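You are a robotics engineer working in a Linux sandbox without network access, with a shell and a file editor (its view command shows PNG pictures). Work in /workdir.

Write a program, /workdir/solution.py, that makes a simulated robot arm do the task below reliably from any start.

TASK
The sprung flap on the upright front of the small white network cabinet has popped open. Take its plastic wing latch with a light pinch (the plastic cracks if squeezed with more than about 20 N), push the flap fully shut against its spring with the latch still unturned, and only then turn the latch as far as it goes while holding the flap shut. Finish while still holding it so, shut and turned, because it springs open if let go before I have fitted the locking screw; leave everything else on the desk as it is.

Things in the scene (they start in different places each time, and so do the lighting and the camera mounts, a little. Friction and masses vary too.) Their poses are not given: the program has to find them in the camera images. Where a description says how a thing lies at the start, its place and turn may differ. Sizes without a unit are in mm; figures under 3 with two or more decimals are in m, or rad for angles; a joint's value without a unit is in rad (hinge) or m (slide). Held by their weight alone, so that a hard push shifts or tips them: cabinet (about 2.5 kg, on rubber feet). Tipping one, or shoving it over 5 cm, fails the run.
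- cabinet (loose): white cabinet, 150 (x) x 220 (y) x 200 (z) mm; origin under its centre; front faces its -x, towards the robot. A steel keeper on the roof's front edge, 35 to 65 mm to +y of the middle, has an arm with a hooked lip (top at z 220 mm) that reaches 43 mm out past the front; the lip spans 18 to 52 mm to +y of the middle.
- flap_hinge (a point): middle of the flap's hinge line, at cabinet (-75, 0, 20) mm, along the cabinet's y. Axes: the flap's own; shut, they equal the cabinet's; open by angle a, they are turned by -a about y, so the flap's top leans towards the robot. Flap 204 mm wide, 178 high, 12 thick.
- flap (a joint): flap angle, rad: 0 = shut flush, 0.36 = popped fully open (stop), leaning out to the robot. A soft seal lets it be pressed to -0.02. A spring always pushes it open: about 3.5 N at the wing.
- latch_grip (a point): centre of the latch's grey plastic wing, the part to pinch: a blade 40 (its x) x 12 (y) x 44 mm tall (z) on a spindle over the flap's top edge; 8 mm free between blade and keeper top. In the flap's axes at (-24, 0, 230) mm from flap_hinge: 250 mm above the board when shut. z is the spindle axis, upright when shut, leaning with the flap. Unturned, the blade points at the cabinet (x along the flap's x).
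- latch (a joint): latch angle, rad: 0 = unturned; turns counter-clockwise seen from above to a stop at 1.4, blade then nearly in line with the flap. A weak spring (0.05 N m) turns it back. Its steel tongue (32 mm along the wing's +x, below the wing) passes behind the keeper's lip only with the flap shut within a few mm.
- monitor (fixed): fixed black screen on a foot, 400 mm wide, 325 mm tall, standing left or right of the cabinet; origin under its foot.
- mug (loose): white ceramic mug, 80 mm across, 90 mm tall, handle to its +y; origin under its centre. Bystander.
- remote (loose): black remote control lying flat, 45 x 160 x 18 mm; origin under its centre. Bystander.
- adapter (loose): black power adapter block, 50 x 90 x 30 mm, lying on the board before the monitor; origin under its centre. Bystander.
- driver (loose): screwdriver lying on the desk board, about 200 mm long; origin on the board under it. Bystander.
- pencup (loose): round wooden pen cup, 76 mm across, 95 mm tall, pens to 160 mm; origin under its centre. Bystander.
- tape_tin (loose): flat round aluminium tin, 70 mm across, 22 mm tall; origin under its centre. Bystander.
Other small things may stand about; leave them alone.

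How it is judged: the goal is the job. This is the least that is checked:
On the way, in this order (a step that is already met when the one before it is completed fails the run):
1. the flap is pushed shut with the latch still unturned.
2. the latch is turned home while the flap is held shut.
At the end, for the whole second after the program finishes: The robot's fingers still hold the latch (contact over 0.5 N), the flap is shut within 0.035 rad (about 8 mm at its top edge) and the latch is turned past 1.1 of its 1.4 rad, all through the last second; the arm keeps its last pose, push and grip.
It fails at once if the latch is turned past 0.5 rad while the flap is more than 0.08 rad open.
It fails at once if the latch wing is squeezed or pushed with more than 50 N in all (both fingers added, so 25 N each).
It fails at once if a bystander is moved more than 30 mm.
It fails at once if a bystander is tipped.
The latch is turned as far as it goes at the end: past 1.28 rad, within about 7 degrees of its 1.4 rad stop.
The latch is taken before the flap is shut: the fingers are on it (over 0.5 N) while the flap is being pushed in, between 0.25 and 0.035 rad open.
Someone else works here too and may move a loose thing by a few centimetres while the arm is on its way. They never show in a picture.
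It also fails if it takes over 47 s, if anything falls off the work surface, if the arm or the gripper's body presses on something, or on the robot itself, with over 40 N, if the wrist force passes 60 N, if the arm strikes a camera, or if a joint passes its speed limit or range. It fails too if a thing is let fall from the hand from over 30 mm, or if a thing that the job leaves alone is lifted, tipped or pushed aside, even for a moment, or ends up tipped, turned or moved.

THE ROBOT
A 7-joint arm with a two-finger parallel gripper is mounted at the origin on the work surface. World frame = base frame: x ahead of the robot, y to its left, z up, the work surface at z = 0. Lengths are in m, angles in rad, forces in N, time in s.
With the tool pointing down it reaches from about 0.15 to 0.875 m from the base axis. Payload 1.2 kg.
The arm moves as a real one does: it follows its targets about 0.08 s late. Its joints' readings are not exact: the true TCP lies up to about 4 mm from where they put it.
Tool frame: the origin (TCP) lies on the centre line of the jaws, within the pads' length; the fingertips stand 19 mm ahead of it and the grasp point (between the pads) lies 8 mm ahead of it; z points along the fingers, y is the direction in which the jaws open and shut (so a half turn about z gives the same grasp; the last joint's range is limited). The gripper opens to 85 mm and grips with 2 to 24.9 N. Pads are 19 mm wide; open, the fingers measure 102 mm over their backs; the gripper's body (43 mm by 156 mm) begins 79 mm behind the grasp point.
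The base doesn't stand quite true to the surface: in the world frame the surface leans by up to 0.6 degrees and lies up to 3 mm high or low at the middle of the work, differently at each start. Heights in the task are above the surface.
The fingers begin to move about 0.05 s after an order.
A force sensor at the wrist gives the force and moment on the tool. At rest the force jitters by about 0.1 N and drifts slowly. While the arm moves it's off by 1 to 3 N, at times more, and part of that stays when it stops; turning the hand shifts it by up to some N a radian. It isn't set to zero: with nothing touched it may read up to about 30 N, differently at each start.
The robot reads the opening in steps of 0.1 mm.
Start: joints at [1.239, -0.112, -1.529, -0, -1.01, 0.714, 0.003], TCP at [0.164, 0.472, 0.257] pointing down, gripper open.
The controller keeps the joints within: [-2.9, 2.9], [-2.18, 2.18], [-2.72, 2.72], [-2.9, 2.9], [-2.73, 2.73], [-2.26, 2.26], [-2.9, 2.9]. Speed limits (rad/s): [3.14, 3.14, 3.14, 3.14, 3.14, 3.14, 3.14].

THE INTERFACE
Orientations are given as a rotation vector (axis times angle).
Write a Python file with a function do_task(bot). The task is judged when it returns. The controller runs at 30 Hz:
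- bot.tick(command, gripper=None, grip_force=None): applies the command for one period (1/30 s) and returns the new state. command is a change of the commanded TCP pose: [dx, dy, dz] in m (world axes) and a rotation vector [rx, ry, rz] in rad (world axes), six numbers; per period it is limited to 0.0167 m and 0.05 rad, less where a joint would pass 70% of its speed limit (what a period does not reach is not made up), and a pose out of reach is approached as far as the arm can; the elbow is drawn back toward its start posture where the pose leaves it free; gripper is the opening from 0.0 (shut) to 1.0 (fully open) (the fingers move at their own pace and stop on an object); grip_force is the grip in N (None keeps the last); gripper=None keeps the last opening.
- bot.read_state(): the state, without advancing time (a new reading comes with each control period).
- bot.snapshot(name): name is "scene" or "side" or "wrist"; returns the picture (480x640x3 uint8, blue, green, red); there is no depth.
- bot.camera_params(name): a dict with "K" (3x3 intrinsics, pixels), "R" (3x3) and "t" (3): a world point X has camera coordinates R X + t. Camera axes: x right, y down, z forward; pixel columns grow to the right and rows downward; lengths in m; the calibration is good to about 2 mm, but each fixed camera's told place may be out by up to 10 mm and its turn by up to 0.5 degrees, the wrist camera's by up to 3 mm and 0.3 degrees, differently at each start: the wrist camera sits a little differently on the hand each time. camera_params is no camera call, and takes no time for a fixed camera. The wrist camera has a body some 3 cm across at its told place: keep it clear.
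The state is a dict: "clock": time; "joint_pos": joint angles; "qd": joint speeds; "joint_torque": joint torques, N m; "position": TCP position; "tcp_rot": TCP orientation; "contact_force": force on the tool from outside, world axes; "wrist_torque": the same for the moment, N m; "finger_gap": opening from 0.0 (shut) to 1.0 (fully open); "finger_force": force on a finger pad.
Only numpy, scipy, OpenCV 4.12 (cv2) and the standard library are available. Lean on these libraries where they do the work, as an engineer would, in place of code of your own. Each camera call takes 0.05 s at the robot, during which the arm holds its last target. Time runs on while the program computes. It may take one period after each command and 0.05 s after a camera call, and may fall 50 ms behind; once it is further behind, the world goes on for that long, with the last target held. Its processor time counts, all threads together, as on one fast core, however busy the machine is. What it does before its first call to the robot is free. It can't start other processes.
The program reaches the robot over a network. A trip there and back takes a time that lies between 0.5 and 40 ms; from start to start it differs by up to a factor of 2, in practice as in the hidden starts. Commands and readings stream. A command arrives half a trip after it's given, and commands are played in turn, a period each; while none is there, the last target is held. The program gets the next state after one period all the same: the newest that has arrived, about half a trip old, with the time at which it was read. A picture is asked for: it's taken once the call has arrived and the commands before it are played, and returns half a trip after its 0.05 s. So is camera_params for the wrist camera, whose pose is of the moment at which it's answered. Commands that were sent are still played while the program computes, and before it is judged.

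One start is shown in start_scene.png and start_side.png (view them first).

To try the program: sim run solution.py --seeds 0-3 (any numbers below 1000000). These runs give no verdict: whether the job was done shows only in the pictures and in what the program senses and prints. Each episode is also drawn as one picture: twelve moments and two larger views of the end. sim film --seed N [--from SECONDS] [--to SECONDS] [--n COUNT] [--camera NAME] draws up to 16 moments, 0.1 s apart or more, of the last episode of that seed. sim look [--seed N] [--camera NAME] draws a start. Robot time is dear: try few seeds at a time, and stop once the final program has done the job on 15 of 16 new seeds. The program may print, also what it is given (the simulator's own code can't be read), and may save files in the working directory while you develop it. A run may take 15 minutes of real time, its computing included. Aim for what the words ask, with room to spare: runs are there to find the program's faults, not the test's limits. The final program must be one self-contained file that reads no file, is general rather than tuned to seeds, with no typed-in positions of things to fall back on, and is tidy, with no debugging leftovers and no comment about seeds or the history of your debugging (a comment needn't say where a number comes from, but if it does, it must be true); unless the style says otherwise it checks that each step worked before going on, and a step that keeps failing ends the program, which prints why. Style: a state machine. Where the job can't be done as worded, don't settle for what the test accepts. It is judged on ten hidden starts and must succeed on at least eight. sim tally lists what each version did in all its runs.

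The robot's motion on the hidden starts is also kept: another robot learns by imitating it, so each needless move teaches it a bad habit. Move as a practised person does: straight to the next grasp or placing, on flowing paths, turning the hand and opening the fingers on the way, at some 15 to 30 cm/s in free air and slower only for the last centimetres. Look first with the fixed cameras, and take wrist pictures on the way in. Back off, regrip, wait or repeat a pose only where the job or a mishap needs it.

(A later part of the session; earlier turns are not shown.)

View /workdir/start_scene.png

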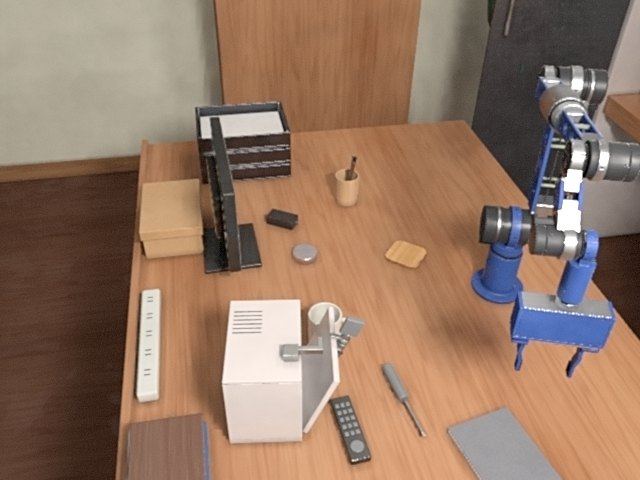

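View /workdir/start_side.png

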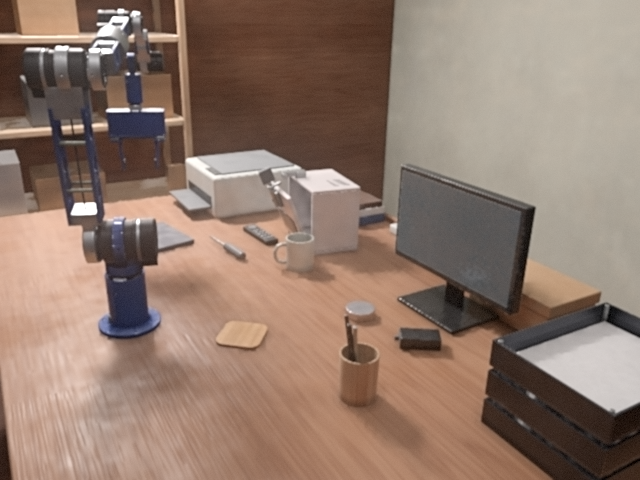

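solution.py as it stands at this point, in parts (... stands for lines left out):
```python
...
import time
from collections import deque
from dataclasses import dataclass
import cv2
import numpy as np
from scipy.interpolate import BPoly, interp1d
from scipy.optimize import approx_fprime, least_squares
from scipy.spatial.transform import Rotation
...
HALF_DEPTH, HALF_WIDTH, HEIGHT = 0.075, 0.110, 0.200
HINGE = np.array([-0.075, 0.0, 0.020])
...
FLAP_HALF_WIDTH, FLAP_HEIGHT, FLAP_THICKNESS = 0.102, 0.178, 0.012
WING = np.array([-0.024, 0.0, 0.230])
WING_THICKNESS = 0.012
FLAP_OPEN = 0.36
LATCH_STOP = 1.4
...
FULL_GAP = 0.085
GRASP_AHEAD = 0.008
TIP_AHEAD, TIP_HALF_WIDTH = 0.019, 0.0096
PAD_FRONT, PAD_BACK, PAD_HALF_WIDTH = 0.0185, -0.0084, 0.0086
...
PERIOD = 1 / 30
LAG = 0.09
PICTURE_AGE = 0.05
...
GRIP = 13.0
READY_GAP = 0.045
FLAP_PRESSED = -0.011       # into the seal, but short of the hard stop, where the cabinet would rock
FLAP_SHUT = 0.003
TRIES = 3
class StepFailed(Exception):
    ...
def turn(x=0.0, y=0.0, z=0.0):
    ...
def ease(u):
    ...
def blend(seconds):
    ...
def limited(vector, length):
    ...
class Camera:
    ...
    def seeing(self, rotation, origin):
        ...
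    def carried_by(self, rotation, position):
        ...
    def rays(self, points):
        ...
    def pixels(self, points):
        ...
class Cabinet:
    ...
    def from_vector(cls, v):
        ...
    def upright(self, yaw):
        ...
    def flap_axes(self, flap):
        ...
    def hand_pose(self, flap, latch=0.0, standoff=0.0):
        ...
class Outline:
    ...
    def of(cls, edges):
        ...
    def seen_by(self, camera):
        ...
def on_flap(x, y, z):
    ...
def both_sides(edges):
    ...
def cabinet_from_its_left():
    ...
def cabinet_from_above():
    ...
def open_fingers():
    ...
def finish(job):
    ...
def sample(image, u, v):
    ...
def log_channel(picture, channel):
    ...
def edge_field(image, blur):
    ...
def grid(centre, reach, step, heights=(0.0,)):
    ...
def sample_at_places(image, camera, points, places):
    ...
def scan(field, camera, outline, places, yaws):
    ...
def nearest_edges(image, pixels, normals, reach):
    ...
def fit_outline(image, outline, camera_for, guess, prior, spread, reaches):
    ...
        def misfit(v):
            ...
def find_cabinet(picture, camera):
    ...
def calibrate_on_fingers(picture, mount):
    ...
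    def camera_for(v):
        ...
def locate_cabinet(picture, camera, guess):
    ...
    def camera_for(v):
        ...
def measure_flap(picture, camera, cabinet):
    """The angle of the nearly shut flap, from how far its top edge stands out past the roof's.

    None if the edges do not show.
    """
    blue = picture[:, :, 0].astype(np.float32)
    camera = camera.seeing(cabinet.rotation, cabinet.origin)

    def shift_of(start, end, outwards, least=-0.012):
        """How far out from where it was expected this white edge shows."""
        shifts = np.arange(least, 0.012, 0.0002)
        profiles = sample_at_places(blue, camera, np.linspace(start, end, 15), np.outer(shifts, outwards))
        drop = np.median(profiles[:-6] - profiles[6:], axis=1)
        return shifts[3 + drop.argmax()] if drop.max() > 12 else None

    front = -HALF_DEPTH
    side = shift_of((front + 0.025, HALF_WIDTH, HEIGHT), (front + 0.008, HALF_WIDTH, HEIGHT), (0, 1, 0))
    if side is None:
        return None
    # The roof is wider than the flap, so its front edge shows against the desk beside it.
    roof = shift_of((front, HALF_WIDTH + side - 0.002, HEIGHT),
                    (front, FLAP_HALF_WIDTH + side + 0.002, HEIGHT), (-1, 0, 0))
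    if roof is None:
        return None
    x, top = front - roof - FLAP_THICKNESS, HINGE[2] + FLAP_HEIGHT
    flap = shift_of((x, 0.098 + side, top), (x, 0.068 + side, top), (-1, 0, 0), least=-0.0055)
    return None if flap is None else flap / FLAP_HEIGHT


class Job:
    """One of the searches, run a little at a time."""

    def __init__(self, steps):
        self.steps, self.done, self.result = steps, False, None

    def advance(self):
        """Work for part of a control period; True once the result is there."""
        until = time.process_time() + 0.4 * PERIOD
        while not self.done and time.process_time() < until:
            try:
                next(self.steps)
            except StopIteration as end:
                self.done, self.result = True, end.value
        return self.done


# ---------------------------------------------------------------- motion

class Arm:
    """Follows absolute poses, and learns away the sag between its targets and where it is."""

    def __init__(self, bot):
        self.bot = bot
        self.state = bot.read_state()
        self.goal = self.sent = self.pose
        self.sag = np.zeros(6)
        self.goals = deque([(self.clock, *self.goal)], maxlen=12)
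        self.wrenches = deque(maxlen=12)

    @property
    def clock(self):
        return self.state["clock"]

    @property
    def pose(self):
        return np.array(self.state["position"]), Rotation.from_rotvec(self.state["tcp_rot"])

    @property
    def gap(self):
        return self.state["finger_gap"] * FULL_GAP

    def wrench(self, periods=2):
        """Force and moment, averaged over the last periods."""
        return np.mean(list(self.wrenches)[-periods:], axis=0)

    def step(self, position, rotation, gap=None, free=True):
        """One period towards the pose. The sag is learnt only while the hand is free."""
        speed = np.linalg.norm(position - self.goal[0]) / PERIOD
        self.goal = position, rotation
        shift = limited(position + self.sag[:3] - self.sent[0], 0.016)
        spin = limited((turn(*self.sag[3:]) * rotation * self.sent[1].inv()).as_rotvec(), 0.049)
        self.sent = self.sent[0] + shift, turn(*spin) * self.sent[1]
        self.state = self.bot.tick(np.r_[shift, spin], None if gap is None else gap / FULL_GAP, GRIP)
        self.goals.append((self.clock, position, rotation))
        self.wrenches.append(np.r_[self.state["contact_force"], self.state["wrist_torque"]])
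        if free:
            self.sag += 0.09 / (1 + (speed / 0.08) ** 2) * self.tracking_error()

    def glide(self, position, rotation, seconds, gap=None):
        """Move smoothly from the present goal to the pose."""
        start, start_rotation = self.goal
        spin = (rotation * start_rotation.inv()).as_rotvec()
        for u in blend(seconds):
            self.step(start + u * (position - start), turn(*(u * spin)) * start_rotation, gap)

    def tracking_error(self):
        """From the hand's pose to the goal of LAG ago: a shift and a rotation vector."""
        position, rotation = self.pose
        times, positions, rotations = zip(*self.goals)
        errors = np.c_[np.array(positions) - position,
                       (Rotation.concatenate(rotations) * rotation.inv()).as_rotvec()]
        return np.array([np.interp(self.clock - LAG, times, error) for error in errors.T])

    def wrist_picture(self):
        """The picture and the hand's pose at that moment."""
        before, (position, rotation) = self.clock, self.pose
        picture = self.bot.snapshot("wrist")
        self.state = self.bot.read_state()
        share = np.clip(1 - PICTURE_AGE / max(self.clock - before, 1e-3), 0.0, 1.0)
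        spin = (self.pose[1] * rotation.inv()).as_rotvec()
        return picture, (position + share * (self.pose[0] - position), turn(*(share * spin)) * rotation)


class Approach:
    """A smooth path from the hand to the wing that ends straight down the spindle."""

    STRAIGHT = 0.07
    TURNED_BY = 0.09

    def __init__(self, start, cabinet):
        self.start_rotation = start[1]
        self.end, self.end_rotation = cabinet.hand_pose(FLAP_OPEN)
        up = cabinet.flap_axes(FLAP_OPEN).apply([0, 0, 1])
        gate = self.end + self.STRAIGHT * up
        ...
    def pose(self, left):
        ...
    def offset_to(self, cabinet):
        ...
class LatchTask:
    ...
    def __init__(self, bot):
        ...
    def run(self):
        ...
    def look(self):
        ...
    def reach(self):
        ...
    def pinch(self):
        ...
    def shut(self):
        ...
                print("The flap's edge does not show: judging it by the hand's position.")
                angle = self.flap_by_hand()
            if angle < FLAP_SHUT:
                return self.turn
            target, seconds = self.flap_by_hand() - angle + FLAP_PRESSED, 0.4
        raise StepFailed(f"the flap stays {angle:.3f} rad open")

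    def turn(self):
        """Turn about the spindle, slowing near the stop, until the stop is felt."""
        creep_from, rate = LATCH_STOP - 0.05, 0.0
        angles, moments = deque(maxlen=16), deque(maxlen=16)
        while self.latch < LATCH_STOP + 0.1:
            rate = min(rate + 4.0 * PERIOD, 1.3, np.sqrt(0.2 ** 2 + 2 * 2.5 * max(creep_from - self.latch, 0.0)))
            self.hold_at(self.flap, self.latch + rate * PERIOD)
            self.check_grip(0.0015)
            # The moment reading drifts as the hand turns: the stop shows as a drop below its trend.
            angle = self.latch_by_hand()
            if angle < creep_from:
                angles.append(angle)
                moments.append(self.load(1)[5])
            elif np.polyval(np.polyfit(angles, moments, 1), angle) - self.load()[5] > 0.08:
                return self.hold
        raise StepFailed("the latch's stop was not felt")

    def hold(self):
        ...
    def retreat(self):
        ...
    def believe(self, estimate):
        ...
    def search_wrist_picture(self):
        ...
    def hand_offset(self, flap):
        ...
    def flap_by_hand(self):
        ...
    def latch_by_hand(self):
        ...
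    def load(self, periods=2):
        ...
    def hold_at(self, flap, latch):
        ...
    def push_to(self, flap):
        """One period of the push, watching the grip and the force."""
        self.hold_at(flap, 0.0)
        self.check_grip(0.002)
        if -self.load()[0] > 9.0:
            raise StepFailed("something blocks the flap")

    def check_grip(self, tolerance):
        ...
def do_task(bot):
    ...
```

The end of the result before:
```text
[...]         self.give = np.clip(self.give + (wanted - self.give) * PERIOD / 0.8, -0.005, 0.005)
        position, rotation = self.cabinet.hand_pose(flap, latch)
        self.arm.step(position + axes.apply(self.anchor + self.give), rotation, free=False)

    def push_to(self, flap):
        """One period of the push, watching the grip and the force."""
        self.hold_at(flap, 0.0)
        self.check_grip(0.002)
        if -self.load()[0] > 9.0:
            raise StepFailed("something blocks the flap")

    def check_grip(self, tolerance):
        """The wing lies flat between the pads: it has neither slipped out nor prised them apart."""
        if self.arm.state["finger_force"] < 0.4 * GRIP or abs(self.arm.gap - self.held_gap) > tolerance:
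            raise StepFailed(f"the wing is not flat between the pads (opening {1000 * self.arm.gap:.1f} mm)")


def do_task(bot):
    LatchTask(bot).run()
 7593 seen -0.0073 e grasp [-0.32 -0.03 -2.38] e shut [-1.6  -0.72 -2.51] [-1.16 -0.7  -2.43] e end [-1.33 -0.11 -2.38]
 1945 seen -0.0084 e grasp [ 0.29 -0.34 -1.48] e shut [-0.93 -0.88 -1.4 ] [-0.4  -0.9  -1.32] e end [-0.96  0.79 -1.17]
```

```bash
cd /workdir; python3 - <<'E'
import pickle,glob,numpy as np
from scipy.spatial.transform import Rotation as R
np.set_printoptions(suppress=True,linewidth=170,precision=1)
for f in sorted(glob.glob('data/run*')):
    L=[l[0] for l in pickle.load(open(f,'rb'))['log']]
    i=[k for k,s in enumerate(L) if s['finger_force']>.5][0];j=[k for k,s in enumerate(L) if s['finger_force']>.5][-1]
    F=np.array([s['contact_force'] for s in L]);r=R.from_rotvec([s['tcp_rot'] for s in L])
    b=(r[i]*r[0].inv()).as_rotvec();dF=F[i-10:i-3].mean(0)-F[:3].mean(0)
    k=[k for k in range(i,j) if (r[k]*r[i].inv()).magnitude()>.38][0]
    print(f,'rot',b,'dF',dF,'| turn dF',F[-1]-F[k],'| max dF in push %.1f'%np.linalg.norm(F[i:k]-F[i-3],axis=1).max())
E
```

```text
data/run_0171.pkl rot [ 0.1 -0.4 -1.7] dF [-3.1 -1.  -0.1] | turn dF [ 1.5 -1.1 -0.4] | max dF in push 5.7
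data/run_1945.pkl rot [ 0.2 -0.4 -1.6] dF [ 1.4  2.  -0. ] | turn dF [ 0.1 -0.5 -1. ] | max dF in push 7.0
data/run_1965.pkl rot [ 0.3 -0.3 -1. ] dF [-3.2  5.8 -2.3] | turn dF [ 5.1 -3.9  0.9] | max dF in push 5.6
data/run_3421.pkl rot [ 0.2 -0.4 -1.5] dF [ 6.5 -9.5  3. ] | turn dF [-5.  10.4  3.4] | max dF in push 6.1
data/run_4832.pkl rot [ 0.2 -0.3 -1.4] dF [ 1.8  3.1 -0.3] | turn dF [-3.7 -2.1  1.5] | max dF in push 6.0
data/run_5285.pkl rot [ 0.3 -0.3 -0.8] dF [-5.4 -1.8 -1.2] | turn dF [ 5.1  6.9 -0.2] | max dF in push 5.0
data/run_7593.pkl rot [ 0.2 -0.4 -1.4] dF [3.3 1.6 0.2] | turn dF [-2.7 -2.6  1.9] | max dF in push 5.5
data/run_9514.pkl rot [ 0.2 -0.3 -1.2] dF [-1.5 -3.5  0.9] | turn dF [ 0.8  0.9 -0.8] | max dF in push 6.5
data/run_9679.pkl rot [ 0.2 -0.4 -1.4] dF [ 1.7 -1.1  0.6] | turn dF [-6.9  1.1  1.2] | max dF in push 5.8
```

```bash
cd /workdir; python3 - <<'E'
import re
s=open('solution.py').read()
s=s.replace("if -self.load()[0] > 9.0:","if -self.load()[0] > 11.0:")
s=s.replace("def turn(self)","def TURN_(self)")
s=re.sub(r'(?<![\w.])turn\(','rot(',s).replace("def TURN_(self)","def turn(self)")
s=s.replace("def rot(x=0.0, y=0.0, z=0.0):\n",'def rot(x=0.0, y=0.0, z=0.0):\n    """The rotation with this rotation vector."""\n')
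s=s.replace("    STRAIGHT = 0.07\n    TURNED_BY = 0.09\n","    STRAIGHT = 0.07     # length of the straight end\n    TURNED_BY = 0.09    # path left when the hand has finished turning\n")
open('solution.py','w').write(s)
E
sed -n 368,452p solution.py; sim run solution.py --seeds 2000-2005
```

```text
        return shifts[3 + drop.argmax()] if drop.max() > 12 else None

    front = -HALF_DEPTH
    side = shift_of((front + 0.025, HALF_WIDTH, HEIGHT), (front + 0.008, HALF_WIDTH, HEIGHT), (0, 1, 0))
    if side is None:
        return None
    # The roof is wider than the flap, so its front edge shows against the desk beside it.
    roof = shift_of((front, HALF_WIDTH + side - 0.002, HEIGHT),
                    (front, FLAP_HALF_WIDTH + side + 0.002, HEIGHT), (-1, 0, 0))
    if roof is None:
        return None
    x, top = front - roof - FLAP_THICKNESS, HINGE[2] + FLAP_HEIGHT
    flap = shift_of((x, 0.098 + side, top), (x, 0.068 + side, top), (-1, 0, 0), least=-0.0055)
    return None if flap is None else flap / FLAP_HEIGHT


class Job:
    """One of the searches, run a little at a time."""

    def __init__(self, steps):
        self.steps, self.done, self.result = steps, False, None

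    def advance(self):
        """Work for part of a control period; True once the result is there."""
        until = time.process_time() + 0.4 * PERIOD
        while not self.done and time.process_time() < until:
            try:
                next(self.steps)
            except StopIteration as end:
                self.done, self.result = True, end.value
        return self.done


# ---------------------------------------------------------------- motion

class Arm:
    """Follows absolute poses, and learns away the sag between its targets and where it is."""

    def __init__(self, bot):
        self.bot = bot
        self.state = bot.read_state()
        self.goal = self.sent = self.pose
        self.sag = np.zeros(6)
        self.goals = deque([(self.clock, *self.goal)], maxlen=12)
        self.wrenches = deque(maxlen=12)

    @property
    def clock(self):
        return self.state["clock"]

    @property
    def pose(self):
        return np.array(self.state["position"]), Rotation.from_rotvec(self.state["tcp_rot"])

    @property
    def gap(self):
        return self.state["finger_gap"] * FULL_GAP

    def wrench(self, periods=2):
        """Force and moment, averaged over the last periods."""
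        return np.mean(list(self.wrenches)[-periods:], axis=0)

    def step(self, position, rotation, gap=None, free=True):
        """One period towards the pose. The sag is learnt only while the hand is free."""
        speed = np.linalg.norm(position - self.goal[0]) / PERIOD
        self.goal = position, rotation
        shift = limited(position + self.sag[:3] - self.sent[0], 0.016)
        spin = limited((rot(*self.sag[3:]) * rotation * self.sent[1].inv()).as_rotvec(), 0.049)
        self.sent = self.sent[0] + shift, rot(*spin) * self.sent[1]
        self.state = self.bot.tick(np.r_[shift, spin], None if gap is None else gap / FULL_GAP, GRIP)
        self.goals.append((self.clock, position, rotation))
        self.wrenches.append(np.r_[self.state["contact_force"], self.state["wrist_torque"]])
        if free:
            self.sag += 0.09 / (1 + (speed / 0.08) ** 2) * self.tracking_error()

    def glide(self, position, rotation, seconds, gap=None):
        """Move smoothly from the present goal to the pose."""
        start, start_rotation = self.goal
        spin = (rotation * start_rotation.inv()).as_rotvec()
        for u in blend(seconds):
            self.step(start + u * (position - start), rot(*(u * spin)) * start_rotation, gap)

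    def tracking_error(self):
        """From the hand's pose to the goal of LAG ago: a shift and a rotation vector."""
        position, rotation = self.pose
seed 2000: ran (9.53 s, 0.06 s of it while the program computed)
  peaks (forces smoothed over 0.04 s; joint_speed as a share of its limit): {'wrist_N': 5.37, 'joint_speed': 0.41}
  printed:
    Holding the flap shut with the latch turned to its stop.
seed 2001: ran (8.47 s, 0.07 s of it while the program computed)
  peaks (forces smoothed over 0.04 s; joint_speed as a share of its limit): {'wrist_N': 6.33, 'joint_speed': 0.41}
  printed:
    Holding the flap shut with the latch turned to its stop.
seed 2002: ran (9.79 s, 0.06 s of it while the program computed)
  peaks (forces smoothed over 0.04 s; joint_speed as a share of its limit): {'wrist_N': 5.63, 'joint_speed': 0.41}
  printed:
    Holding the flap shut with the latch turned to its stop.
seed 2003: ran (8.42 s, 0.05 s of it while the program computed)
  peaks (forces smoothed over 0.04 s; joint_speed as a share of its limit): {'wrist_N': 6.36, 'joint_speed': 0.41}
  printed:
    Holding the flap shut with the latch turned to its stop.
seed 2004: ran (8.37 s, 0.07 s of it while the program computed)
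  peaks (forces smoothed over 0.04 s; joint_speed as a share of its limit): {'wrist_N': 5.52, 'joint_speed': 0.41}
  printed:
    Holding the flap shut with the latch turned to its stop.
seed 2005: ran (8.59 s, 0.05 s of it while the program computed)
  peaks (forces smoothed over 0.04 s; joint_speed as a share of its limit): {'wrist_N': 6.17, 'joint_speed': 0.41}
  printed:
    Holding the flap shut with the latch turned to its stop.
seed 2000 drawn, picture: /workdir/pics/film_27_2000.png
seed 2001 drawn, picture: /workdir/pics/film_27_2001.png
seed 2002 drawn, picture: /workdir/pics/film_27_2002.png
seed 2003 drawn, picture: /workdir/pics/film_27_2003.png
seed 2004 drawn, picture: /workdir/pics/film_27_2004.png
seed 2005 drawn, picture: /workdir/pics/film_27_2005.png
6 run
```

```bash
cd /workdir; cat > dev/ends.py <<'E'
import cv2,numpy as np,sys,glob
o=[]
for s in sys.argv[1:]:
    im=cv2.imread(sorted(glob.glob('pics/film_*_%s.png'%s))[-1])
    t=np.hstack([im[675:,150:520],cv2.resize(np.vstack([im[:225,:300],im[450:675,900:]]),(300,im.shape[0]-675))]);cv2.putText(t,s,(5,40),0,.8,(0,255,0),2);o.append(t)
while len(o)%3:o.append(o[0]*0)
cv2.imwrite('dev/o.png',np.vstack([np.hstack(o[i:i+3]) for i in range(0,len(o),3)]))
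E
python3 dev/ends.py 2000 2001 2002 2003 2004 2005; sim film --seed 2002 --from 0 --to 8.5 --n 16 --camera side
```

View /workdir/dev/o.png

```text
picture: /workdir/pics/part_0_2002.png
```

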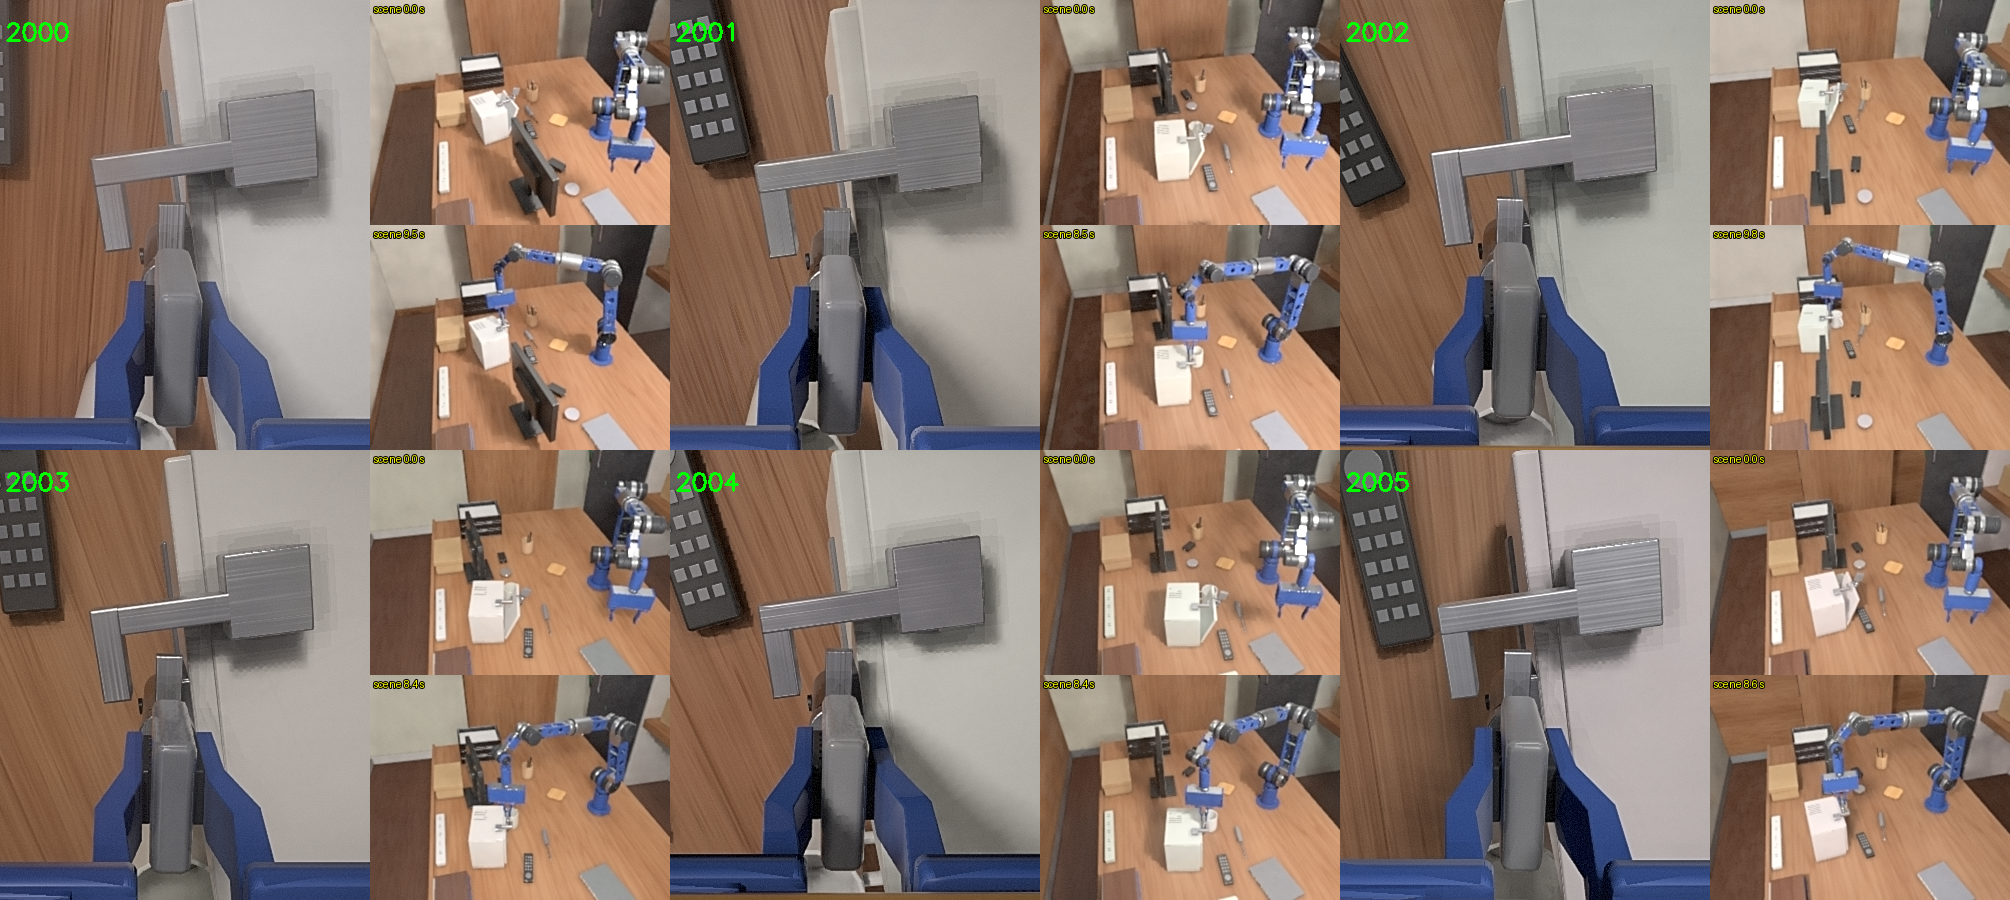

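View /workdir/pics/part_0_2002.png

```bash
cd /workdir; sim run solution.py --seeds 2006-2010 | grep -v drawn; sim run solution.py --seeds 2011-2015 | grep -v drawn; python3 dev/ends.py $(seq 2006 2015)
```

View /workdir/dev/o.png

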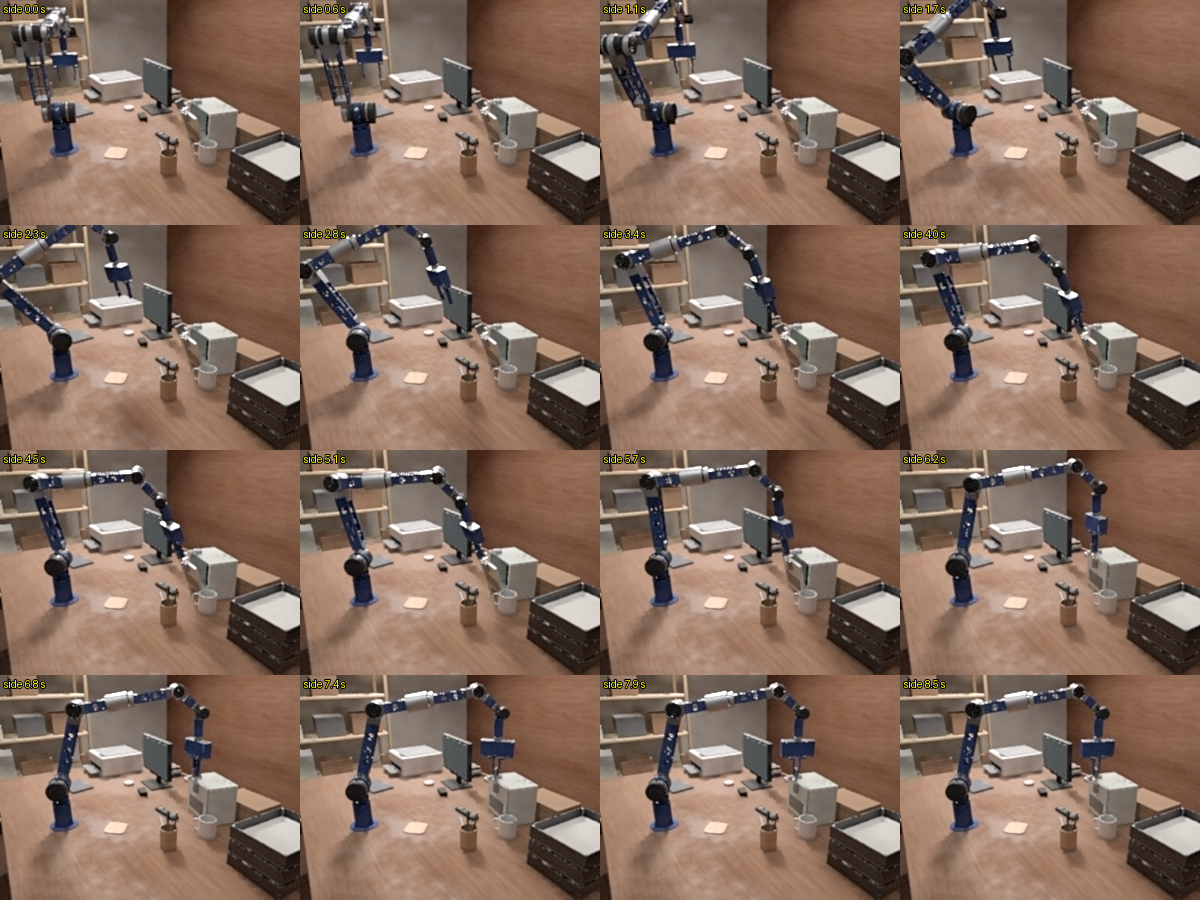

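```text
seed 2006: ran (9.17 s, 0.06 s of it while the program computed)
  peaks (forces smoothed over 0.04 s; joint_speed as a share of its limit): {'wrist_N': 6.89, 'joint_speed': 0.42}
  printed:
    Holding the flap shut with the latch turned to its stop.
seed 2007: ran (9.83 s, 0.06 s of it while the program computed)
  peaks (forces smoothed over 0.04 s; joint_speed as a share of its limit): {'wrist_N': 5.24, 'joint_speed': 0.54}
  printed:
    Holding the flap shut with the latch turned to its stop.
seed 2008: ran (8.36 s, 0.05 s of it while the program computed)
  peaks (forces smoothed over 0.04 s; joint_speed as a share of its limit): {'wrist_N': 5.23, 'joint_speed': 0.41}
  printed:
    Holding the flap shut with the latch turned to its stop.
seed 2009: ran (8.28 s, 0.05 s of it while the program computed)
  peaks (forces smoothed over 0.04 s; joint_speed as a share of its limit): {'wrist_N': 4.92, 'joint_speed': 0.41}
  printed:
    Holding the flap shut with the latch turned to its stop.
seed 2010: ran (8.3 s, 0.06 s of it while the program computed)
  peaks (forces smoothed over 0.04 s; joint_speed as a share of its limit): {'wrist_N': 5.24, 'joint_speed': 0.41}
  printed:
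    Holding the flap shut with the latch turned to its stop.
5 run
seed 2011: ran (9.77 s, 0.05 s of it while the program computed)
  peaks (forces smoothed over 0.04 s; joint_speed as a share of its limit): {'wrist_N': 6.81, 'joint_speed': 0.41}
  printed:
    Holding the flap shut with the latch turned to its stop.
seed 2012: ran (8.33 s, 0.06 s of it while the program computed)
  peaks (forces smoothed over 0.04 s; joint_speed as a share of its limit): {'wrist_N': 5.6, 'joint_speed': 0.41}
  printed:
    Holding the flap shut with the latch turned to its stop.
seed 2013: ran (8.14 s, 0.05 s of it while the program computed)
  peaks (forces smoothed over 0.04 s; joint_speed as a share of its limit): {'wrist_N': 6.32, 'joint_speed': 0.41}
  printed:
    Holding the flap shut with the latch turned to its stop.
seed 2014: ran (8.48 s, 0.05 s of it while the program computed)
  peaks (forces smoothed over 0.04 s; joint_speed as a share of its limit): {'wrist_N': 5.24, 'joint_speed': 0.41}
  printed:
    Holding the flap shut with the latch turned to its stop.
seed 2015: ran (10.2 s, 0.06 s of it while the program computed)
  peaks (forces smoothed over 0.04 s; joint_speed as a share of its limit): {'wrist_N': 5.27, 'joint_speed': 0.5}
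  printed:
    Holding the flap shut with the latch turned to its stop.
5 run
```

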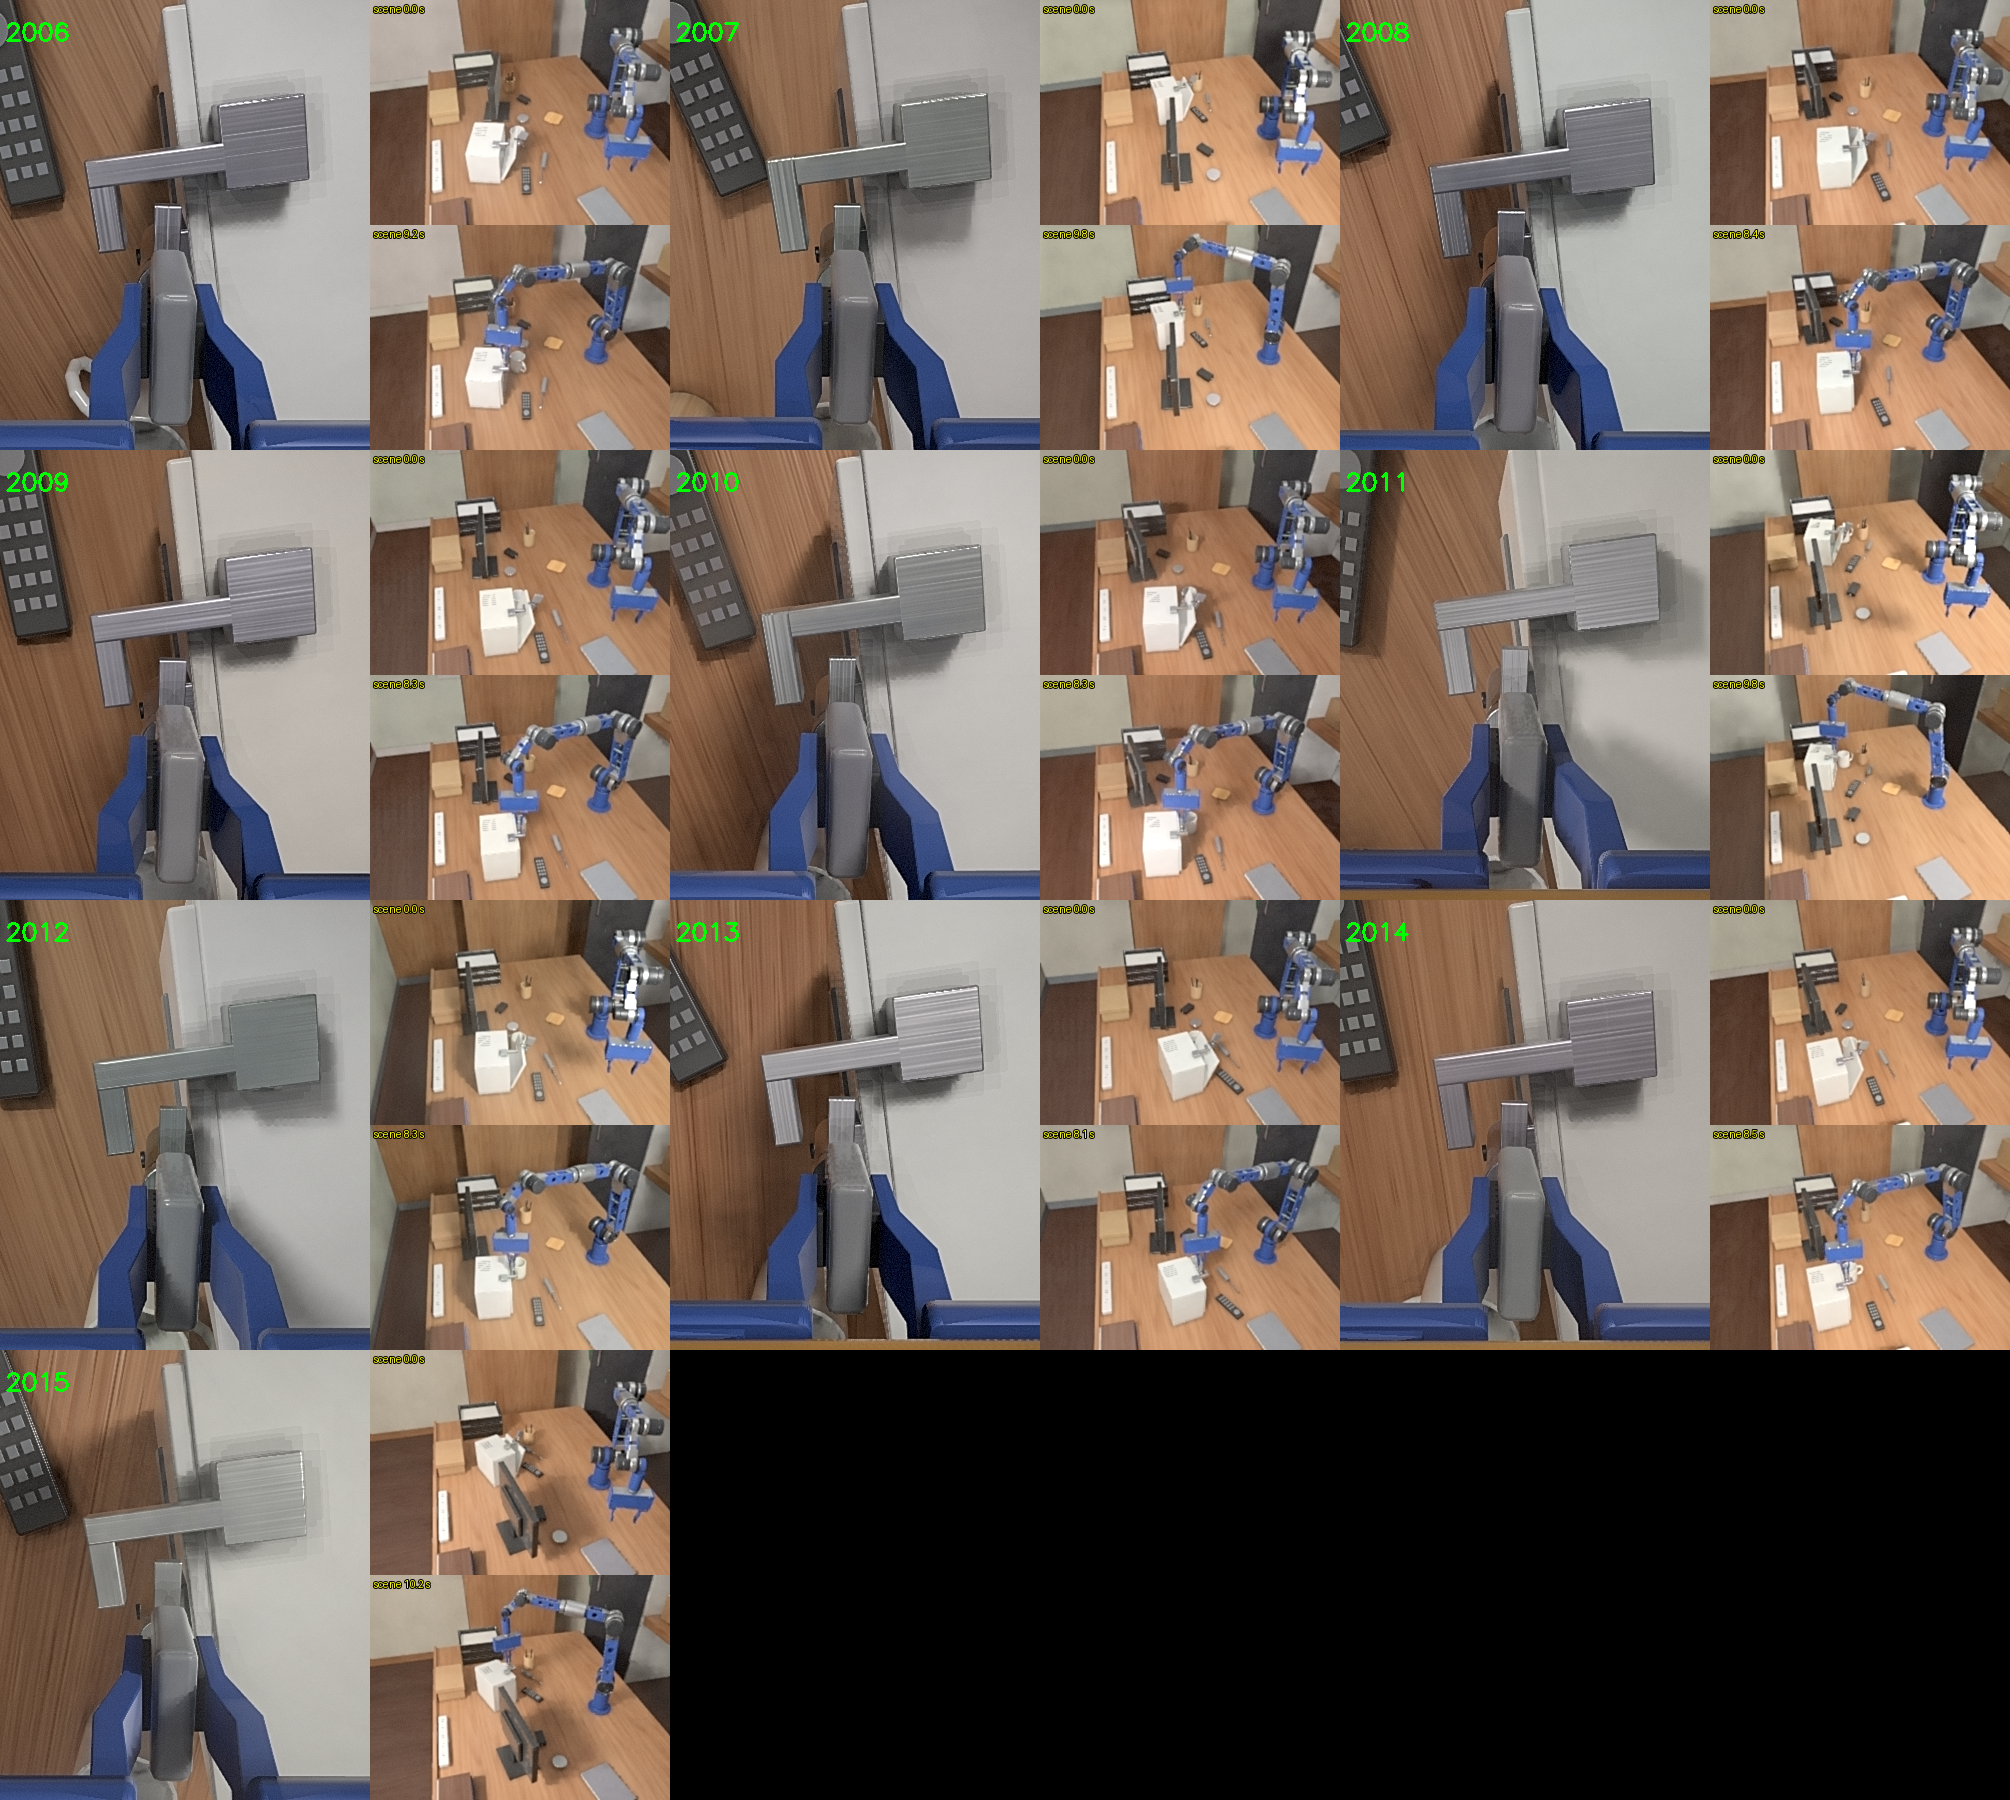

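```bash
cd /workdir; sim tally; grep -nE "open\(|pickle|seed|debug" solution.py; wc -l solution.py
```

```text
version 1, dev/collect.py: 4 runs, on seeds 0-3; peak wrist force 0 N, highest fall 0 mm, largest shift of a thing to be left alone 0 mm
version 2, dev/fly.py: 2 runs, on seeds 2,5; peak wrist force 1 N, highest fall 0 mm, largest shift of a thing to be left alone 0 mm
version 3, dev/probe.py: 1 runs, on seeds 1; peak wrist force 2 N, highest fall 0 mm, largest shift of a thing to be left alone 0 mm
version 4, dev/probe.py: 1 runs, on seeds 1; peak wrist force 8 N, highest fall 0 mm, largest shift of a thing to be left alone 0 mm
version 5, dev/dbg.py: 3 runs, on seeds 0-2; peak wrist force 7 N, highest fall 0 mm, largest shift of a thing to be left alone 0 mm
version 6, dev/dbg.py: 4 runs, on seeds 0,5,7-8; peak wrist force 8 N, highest fall 0 mm, largest shift of a thing to be left alone 0 mm
version 7, dev/dbg.py: 4 runs, on seeds 0,10,12-13; peak wrist force 7 N, highest fall 0 mm, largest shift of a thing to be left alone 0 mm
version 8, dev/dbg.py: 2 runs, on seeds 10,12; peak wrist force 6 N, highest fall 0 mm, largest shift of a thing to be left alone 0 mm
version 9, solution.py as it stands: 16 runs, on seeds 2000-2015; peak wrist force 7 N, highest fall 0 mm, largest shift of a thing to be left alone 0 mm
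748 solution.py
```

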